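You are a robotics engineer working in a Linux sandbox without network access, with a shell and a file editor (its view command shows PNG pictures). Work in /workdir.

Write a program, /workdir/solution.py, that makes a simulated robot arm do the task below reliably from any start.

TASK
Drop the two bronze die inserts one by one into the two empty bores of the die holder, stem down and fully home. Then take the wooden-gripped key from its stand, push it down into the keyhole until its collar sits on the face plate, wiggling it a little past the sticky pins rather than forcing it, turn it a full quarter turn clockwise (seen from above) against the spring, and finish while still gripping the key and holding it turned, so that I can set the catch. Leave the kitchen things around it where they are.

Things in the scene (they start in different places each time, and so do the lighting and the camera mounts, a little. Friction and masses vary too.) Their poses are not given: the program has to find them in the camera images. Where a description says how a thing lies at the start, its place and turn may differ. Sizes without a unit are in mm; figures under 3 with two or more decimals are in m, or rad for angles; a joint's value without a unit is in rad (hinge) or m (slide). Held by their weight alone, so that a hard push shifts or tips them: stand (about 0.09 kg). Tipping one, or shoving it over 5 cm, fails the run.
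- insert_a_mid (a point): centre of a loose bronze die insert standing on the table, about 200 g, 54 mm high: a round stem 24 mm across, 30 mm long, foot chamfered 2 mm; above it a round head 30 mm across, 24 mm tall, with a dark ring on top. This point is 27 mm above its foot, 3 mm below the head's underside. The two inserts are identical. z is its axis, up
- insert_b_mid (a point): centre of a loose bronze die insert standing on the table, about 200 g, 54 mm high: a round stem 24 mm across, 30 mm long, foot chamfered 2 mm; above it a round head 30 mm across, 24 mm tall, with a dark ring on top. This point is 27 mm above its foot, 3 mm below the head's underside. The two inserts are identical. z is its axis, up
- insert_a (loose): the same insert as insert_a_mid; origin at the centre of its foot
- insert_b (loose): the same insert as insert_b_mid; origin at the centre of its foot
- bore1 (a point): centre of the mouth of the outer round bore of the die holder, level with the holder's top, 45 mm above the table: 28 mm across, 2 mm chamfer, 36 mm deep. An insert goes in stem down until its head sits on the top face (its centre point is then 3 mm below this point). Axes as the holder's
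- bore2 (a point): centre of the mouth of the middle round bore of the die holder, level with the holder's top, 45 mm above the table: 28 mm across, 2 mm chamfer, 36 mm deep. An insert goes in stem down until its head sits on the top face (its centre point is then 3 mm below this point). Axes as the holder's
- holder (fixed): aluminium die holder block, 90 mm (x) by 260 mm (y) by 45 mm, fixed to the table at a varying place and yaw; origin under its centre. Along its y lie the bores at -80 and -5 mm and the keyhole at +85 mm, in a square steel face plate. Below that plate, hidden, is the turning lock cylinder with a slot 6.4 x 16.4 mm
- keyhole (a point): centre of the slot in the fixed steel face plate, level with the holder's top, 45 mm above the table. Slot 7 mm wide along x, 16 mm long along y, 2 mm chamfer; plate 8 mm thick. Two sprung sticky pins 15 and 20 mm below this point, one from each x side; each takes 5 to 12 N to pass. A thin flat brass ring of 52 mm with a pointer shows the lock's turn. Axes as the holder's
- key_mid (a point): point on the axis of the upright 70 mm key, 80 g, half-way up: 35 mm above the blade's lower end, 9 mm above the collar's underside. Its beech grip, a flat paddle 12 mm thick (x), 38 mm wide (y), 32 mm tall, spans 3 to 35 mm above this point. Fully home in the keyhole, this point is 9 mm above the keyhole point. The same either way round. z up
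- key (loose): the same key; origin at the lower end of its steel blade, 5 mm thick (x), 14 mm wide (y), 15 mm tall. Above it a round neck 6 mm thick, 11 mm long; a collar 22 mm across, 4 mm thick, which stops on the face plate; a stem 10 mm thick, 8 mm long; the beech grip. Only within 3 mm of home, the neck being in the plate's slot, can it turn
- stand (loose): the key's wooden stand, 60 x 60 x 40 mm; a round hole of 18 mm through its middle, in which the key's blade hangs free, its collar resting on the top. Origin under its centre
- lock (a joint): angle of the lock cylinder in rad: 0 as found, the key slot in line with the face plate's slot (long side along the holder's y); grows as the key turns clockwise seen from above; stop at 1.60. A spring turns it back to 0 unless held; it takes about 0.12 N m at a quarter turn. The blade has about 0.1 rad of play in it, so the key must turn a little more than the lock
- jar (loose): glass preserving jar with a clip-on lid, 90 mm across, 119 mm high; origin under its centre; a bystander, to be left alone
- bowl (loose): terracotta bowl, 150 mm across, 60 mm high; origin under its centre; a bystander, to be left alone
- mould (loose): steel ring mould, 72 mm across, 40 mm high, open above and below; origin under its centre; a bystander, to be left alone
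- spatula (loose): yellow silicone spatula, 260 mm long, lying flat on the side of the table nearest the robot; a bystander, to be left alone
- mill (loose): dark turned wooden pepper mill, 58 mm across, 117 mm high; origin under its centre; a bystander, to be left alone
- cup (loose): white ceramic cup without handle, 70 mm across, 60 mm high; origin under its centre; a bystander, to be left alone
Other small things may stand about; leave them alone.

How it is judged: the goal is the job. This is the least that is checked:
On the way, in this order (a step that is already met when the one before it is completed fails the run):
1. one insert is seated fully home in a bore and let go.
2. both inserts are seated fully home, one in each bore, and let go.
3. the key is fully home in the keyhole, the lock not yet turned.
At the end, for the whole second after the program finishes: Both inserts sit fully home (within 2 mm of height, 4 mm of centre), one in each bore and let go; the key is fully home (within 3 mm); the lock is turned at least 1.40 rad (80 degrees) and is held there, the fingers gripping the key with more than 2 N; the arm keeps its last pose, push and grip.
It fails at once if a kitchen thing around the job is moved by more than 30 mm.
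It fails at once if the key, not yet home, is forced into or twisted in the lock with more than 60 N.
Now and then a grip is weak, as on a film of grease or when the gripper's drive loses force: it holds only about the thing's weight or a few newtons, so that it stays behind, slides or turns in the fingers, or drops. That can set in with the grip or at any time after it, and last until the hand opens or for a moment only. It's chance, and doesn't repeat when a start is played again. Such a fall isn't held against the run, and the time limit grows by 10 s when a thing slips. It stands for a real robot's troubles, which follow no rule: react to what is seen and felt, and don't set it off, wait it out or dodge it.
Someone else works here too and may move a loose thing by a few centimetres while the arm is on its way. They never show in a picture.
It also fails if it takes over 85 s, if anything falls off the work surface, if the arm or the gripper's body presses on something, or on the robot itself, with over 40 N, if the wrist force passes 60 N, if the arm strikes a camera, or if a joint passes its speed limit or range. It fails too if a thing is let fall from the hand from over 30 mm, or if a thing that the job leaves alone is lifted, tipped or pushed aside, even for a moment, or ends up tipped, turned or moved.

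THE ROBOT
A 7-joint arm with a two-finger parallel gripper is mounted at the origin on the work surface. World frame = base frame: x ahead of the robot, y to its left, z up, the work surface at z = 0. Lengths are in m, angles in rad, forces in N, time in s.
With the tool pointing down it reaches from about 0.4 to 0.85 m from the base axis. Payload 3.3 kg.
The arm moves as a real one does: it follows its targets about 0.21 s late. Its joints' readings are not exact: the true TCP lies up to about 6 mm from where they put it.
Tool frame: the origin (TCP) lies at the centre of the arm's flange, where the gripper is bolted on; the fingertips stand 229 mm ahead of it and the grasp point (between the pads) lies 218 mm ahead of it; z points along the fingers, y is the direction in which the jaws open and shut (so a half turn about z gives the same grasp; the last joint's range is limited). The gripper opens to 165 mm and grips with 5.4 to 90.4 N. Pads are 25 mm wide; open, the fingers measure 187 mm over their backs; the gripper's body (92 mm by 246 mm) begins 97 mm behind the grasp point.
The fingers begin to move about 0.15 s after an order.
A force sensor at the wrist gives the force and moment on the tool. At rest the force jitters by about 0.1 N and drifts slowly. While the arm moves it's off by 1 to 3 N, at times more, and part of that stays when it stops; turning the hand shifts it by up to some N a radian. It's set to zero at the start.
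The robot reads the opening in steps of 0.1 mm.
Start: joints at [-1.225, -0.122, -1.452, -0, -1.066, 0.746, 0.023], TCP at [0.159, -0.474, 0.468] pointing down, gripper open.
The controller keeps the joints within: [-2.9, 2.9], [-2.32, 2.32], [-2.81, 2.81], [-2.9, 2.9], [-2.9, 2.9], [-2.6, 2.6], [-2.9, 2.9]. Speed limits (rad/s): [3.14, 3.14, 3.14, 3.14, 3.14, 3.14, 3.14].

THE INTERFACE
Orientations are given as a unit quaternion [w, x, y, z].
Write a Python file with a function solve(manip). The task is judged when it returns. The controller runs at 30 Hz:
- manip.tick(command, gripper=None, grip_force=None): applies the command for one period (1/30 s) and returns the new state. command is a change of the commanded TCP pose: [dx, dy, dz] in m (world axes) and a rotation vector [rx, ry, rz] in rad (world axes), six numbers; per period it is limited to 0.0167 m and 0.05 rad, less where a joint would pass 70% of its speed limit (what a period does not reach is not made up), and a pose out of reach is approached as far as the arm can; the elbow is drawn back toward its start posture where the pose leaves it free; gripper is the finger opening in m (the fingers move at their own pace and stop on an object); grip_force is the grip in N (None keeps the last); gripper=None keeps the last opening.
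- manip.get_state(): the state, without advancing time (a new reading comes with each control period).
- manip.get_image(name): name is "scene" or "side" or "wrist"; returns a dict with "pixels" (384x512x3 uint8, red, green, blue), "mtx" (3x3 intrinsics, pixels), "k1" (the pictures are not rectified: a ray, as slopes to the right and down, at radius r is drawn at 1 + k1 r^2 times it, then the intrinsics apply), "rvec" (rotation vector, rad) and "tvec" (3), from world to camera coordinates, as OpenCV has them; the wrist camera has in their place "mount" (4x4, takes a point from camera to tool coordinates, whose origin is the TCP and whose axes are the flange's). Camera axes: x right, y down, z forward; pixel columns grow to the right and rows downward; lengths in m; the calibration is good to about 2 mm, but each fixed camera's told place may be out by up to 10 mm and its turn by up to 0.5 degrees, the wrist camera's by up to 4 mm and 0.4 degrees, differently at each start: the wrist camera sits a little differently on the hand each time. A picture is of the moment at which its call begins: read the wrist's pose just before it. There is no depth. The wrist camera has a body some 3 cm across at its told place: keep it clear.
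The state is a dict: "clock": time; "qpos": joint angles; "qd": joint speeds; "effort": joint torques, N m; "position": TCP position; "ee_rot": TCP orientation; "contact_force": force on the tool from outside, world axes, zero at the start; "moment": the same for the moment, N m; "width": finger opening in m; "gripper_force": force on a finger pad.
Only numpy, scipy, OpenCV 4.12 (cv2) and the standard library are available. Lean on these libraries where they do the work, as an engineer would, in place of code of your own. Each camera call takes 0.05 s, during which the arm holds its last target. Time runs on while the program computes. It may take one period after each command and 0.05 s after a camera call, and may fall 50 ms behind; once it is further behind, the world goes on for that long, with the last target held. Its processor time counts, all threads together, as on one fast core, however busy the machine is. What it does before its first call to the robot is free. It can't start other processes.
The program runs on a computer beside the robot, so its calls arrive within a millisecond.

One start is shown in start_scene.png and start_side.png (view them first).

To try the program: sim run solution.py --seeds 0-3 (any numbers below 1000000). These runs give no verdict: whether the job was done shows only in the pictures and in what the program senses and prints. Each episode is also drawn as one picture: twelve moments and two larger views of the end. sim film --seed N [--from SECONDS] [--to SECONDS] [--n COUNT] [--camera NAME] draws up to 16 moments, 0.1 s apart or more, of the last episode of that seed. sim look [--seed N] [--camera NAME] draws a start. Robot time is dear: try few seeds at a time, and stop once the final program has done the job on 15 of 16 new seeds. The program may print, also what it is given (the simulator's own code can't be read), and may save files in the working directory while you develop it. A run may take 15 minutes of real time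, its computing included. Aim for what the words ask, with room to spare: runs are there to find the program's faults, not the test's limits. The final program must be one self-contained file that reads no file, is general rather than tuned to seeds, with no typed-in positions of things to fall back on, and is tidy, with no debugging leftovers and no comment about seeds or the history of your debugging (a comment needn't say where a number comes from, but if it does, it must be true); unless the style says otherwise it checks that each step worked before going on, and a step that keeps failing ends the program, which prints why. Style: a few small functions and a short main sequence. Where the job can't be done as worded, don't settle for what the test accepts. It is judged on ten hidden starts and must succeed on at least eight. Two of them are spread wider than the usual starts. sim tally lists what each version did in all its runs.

```bash
cd /workdir; ls -la; sim --help; python3 -c "import numpy,scipy,cv2;print(numpy.__version__,scipy.__version__,cv2.__version__)"; nproc
```

View /workdir/start_scene.png

View /workdir/start_side.png

```text
total 516
drwxr-xr-x  3 agent agent   4096 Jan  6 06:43 .
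drwxr-xr-x 23 root  root    4096 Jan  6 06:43 ..
drwxr-xr-x  2 agent agent   4096 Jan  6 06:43 pics
-rw-r--r--  1 agent agent 265840 Jan  1  1970 start_scene.png
-rw-r--r--  1 agent agent 246471 Jan  1  1970 start_side.png
usage: sim [-h] {run,look,film,tally} ...

positional arguments:
  {run,look,film,tally}

options:
  -h, --help            show this help message and exit
2.3.5 1.16.1 4.12.0
4
```

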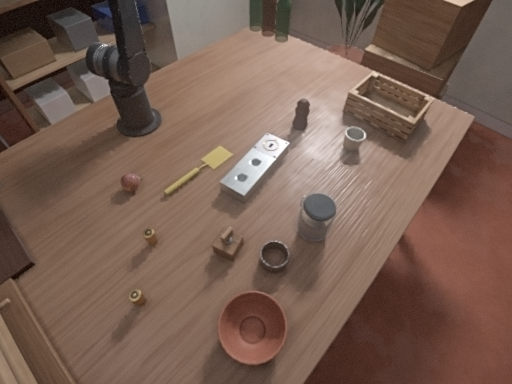

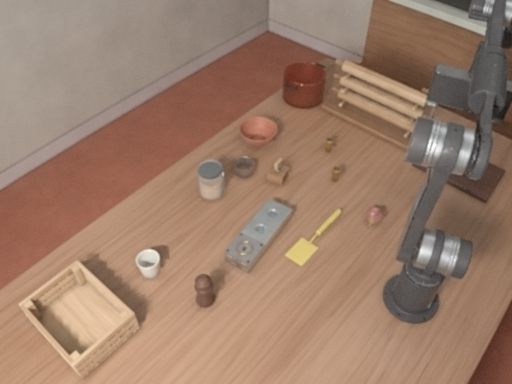

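```bash
cd /workdir; for c in run look film tally; do sim $c --help; done; ls pics; for s in 1 2 3; do sim look --seed $s; done; sim look --seed 1 --camera wrist
```

```text
usage: sim run [-h] [--seeds SEEDS] [--film] program

positional arguments:
  program

options:
  -h, --help     show this help message and exit
  --seeds SEEDS
  --film
usage: sim look [-h] [--seed SEED] [--camera CAMERA]

options:
  -h, --help       show this help message and exit
  --seed SEED
  --camera CAMERA
usage: sim film [-h] [--seed SEED] [--from START] [--to STOP] [--n N]
                [--camera CAMERA]

options:
  -h, --help       show this help message and exit
  --seed SEED
  --from START
  --to STOP
  --n N
  --camera CAMERA
usage: sim tally [-h] [program]

positional arguments:
  program

options:
  -h, --help  show this help message and exit
picture: /workdir/pics/look_1.png
picture: /workdir/pics/look_2.png
picture: /workdir/pics/look_3.png
picture: /workdir/pics/look_4.png
```

```bash
cd /workdir; python3 -c "
import cv2
for i in range(1,5): print(cv2.imread(f'pics/look_{i}.png').shape)"
```

View /workdir/pics/look_1.png

View /workdir/pics/look_2.png

View /workdir/pics/look_4.png

```text
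(384, 512, 3)
(384, 512, 3)
(384, 512, 3)
(384, 512, 3)
```

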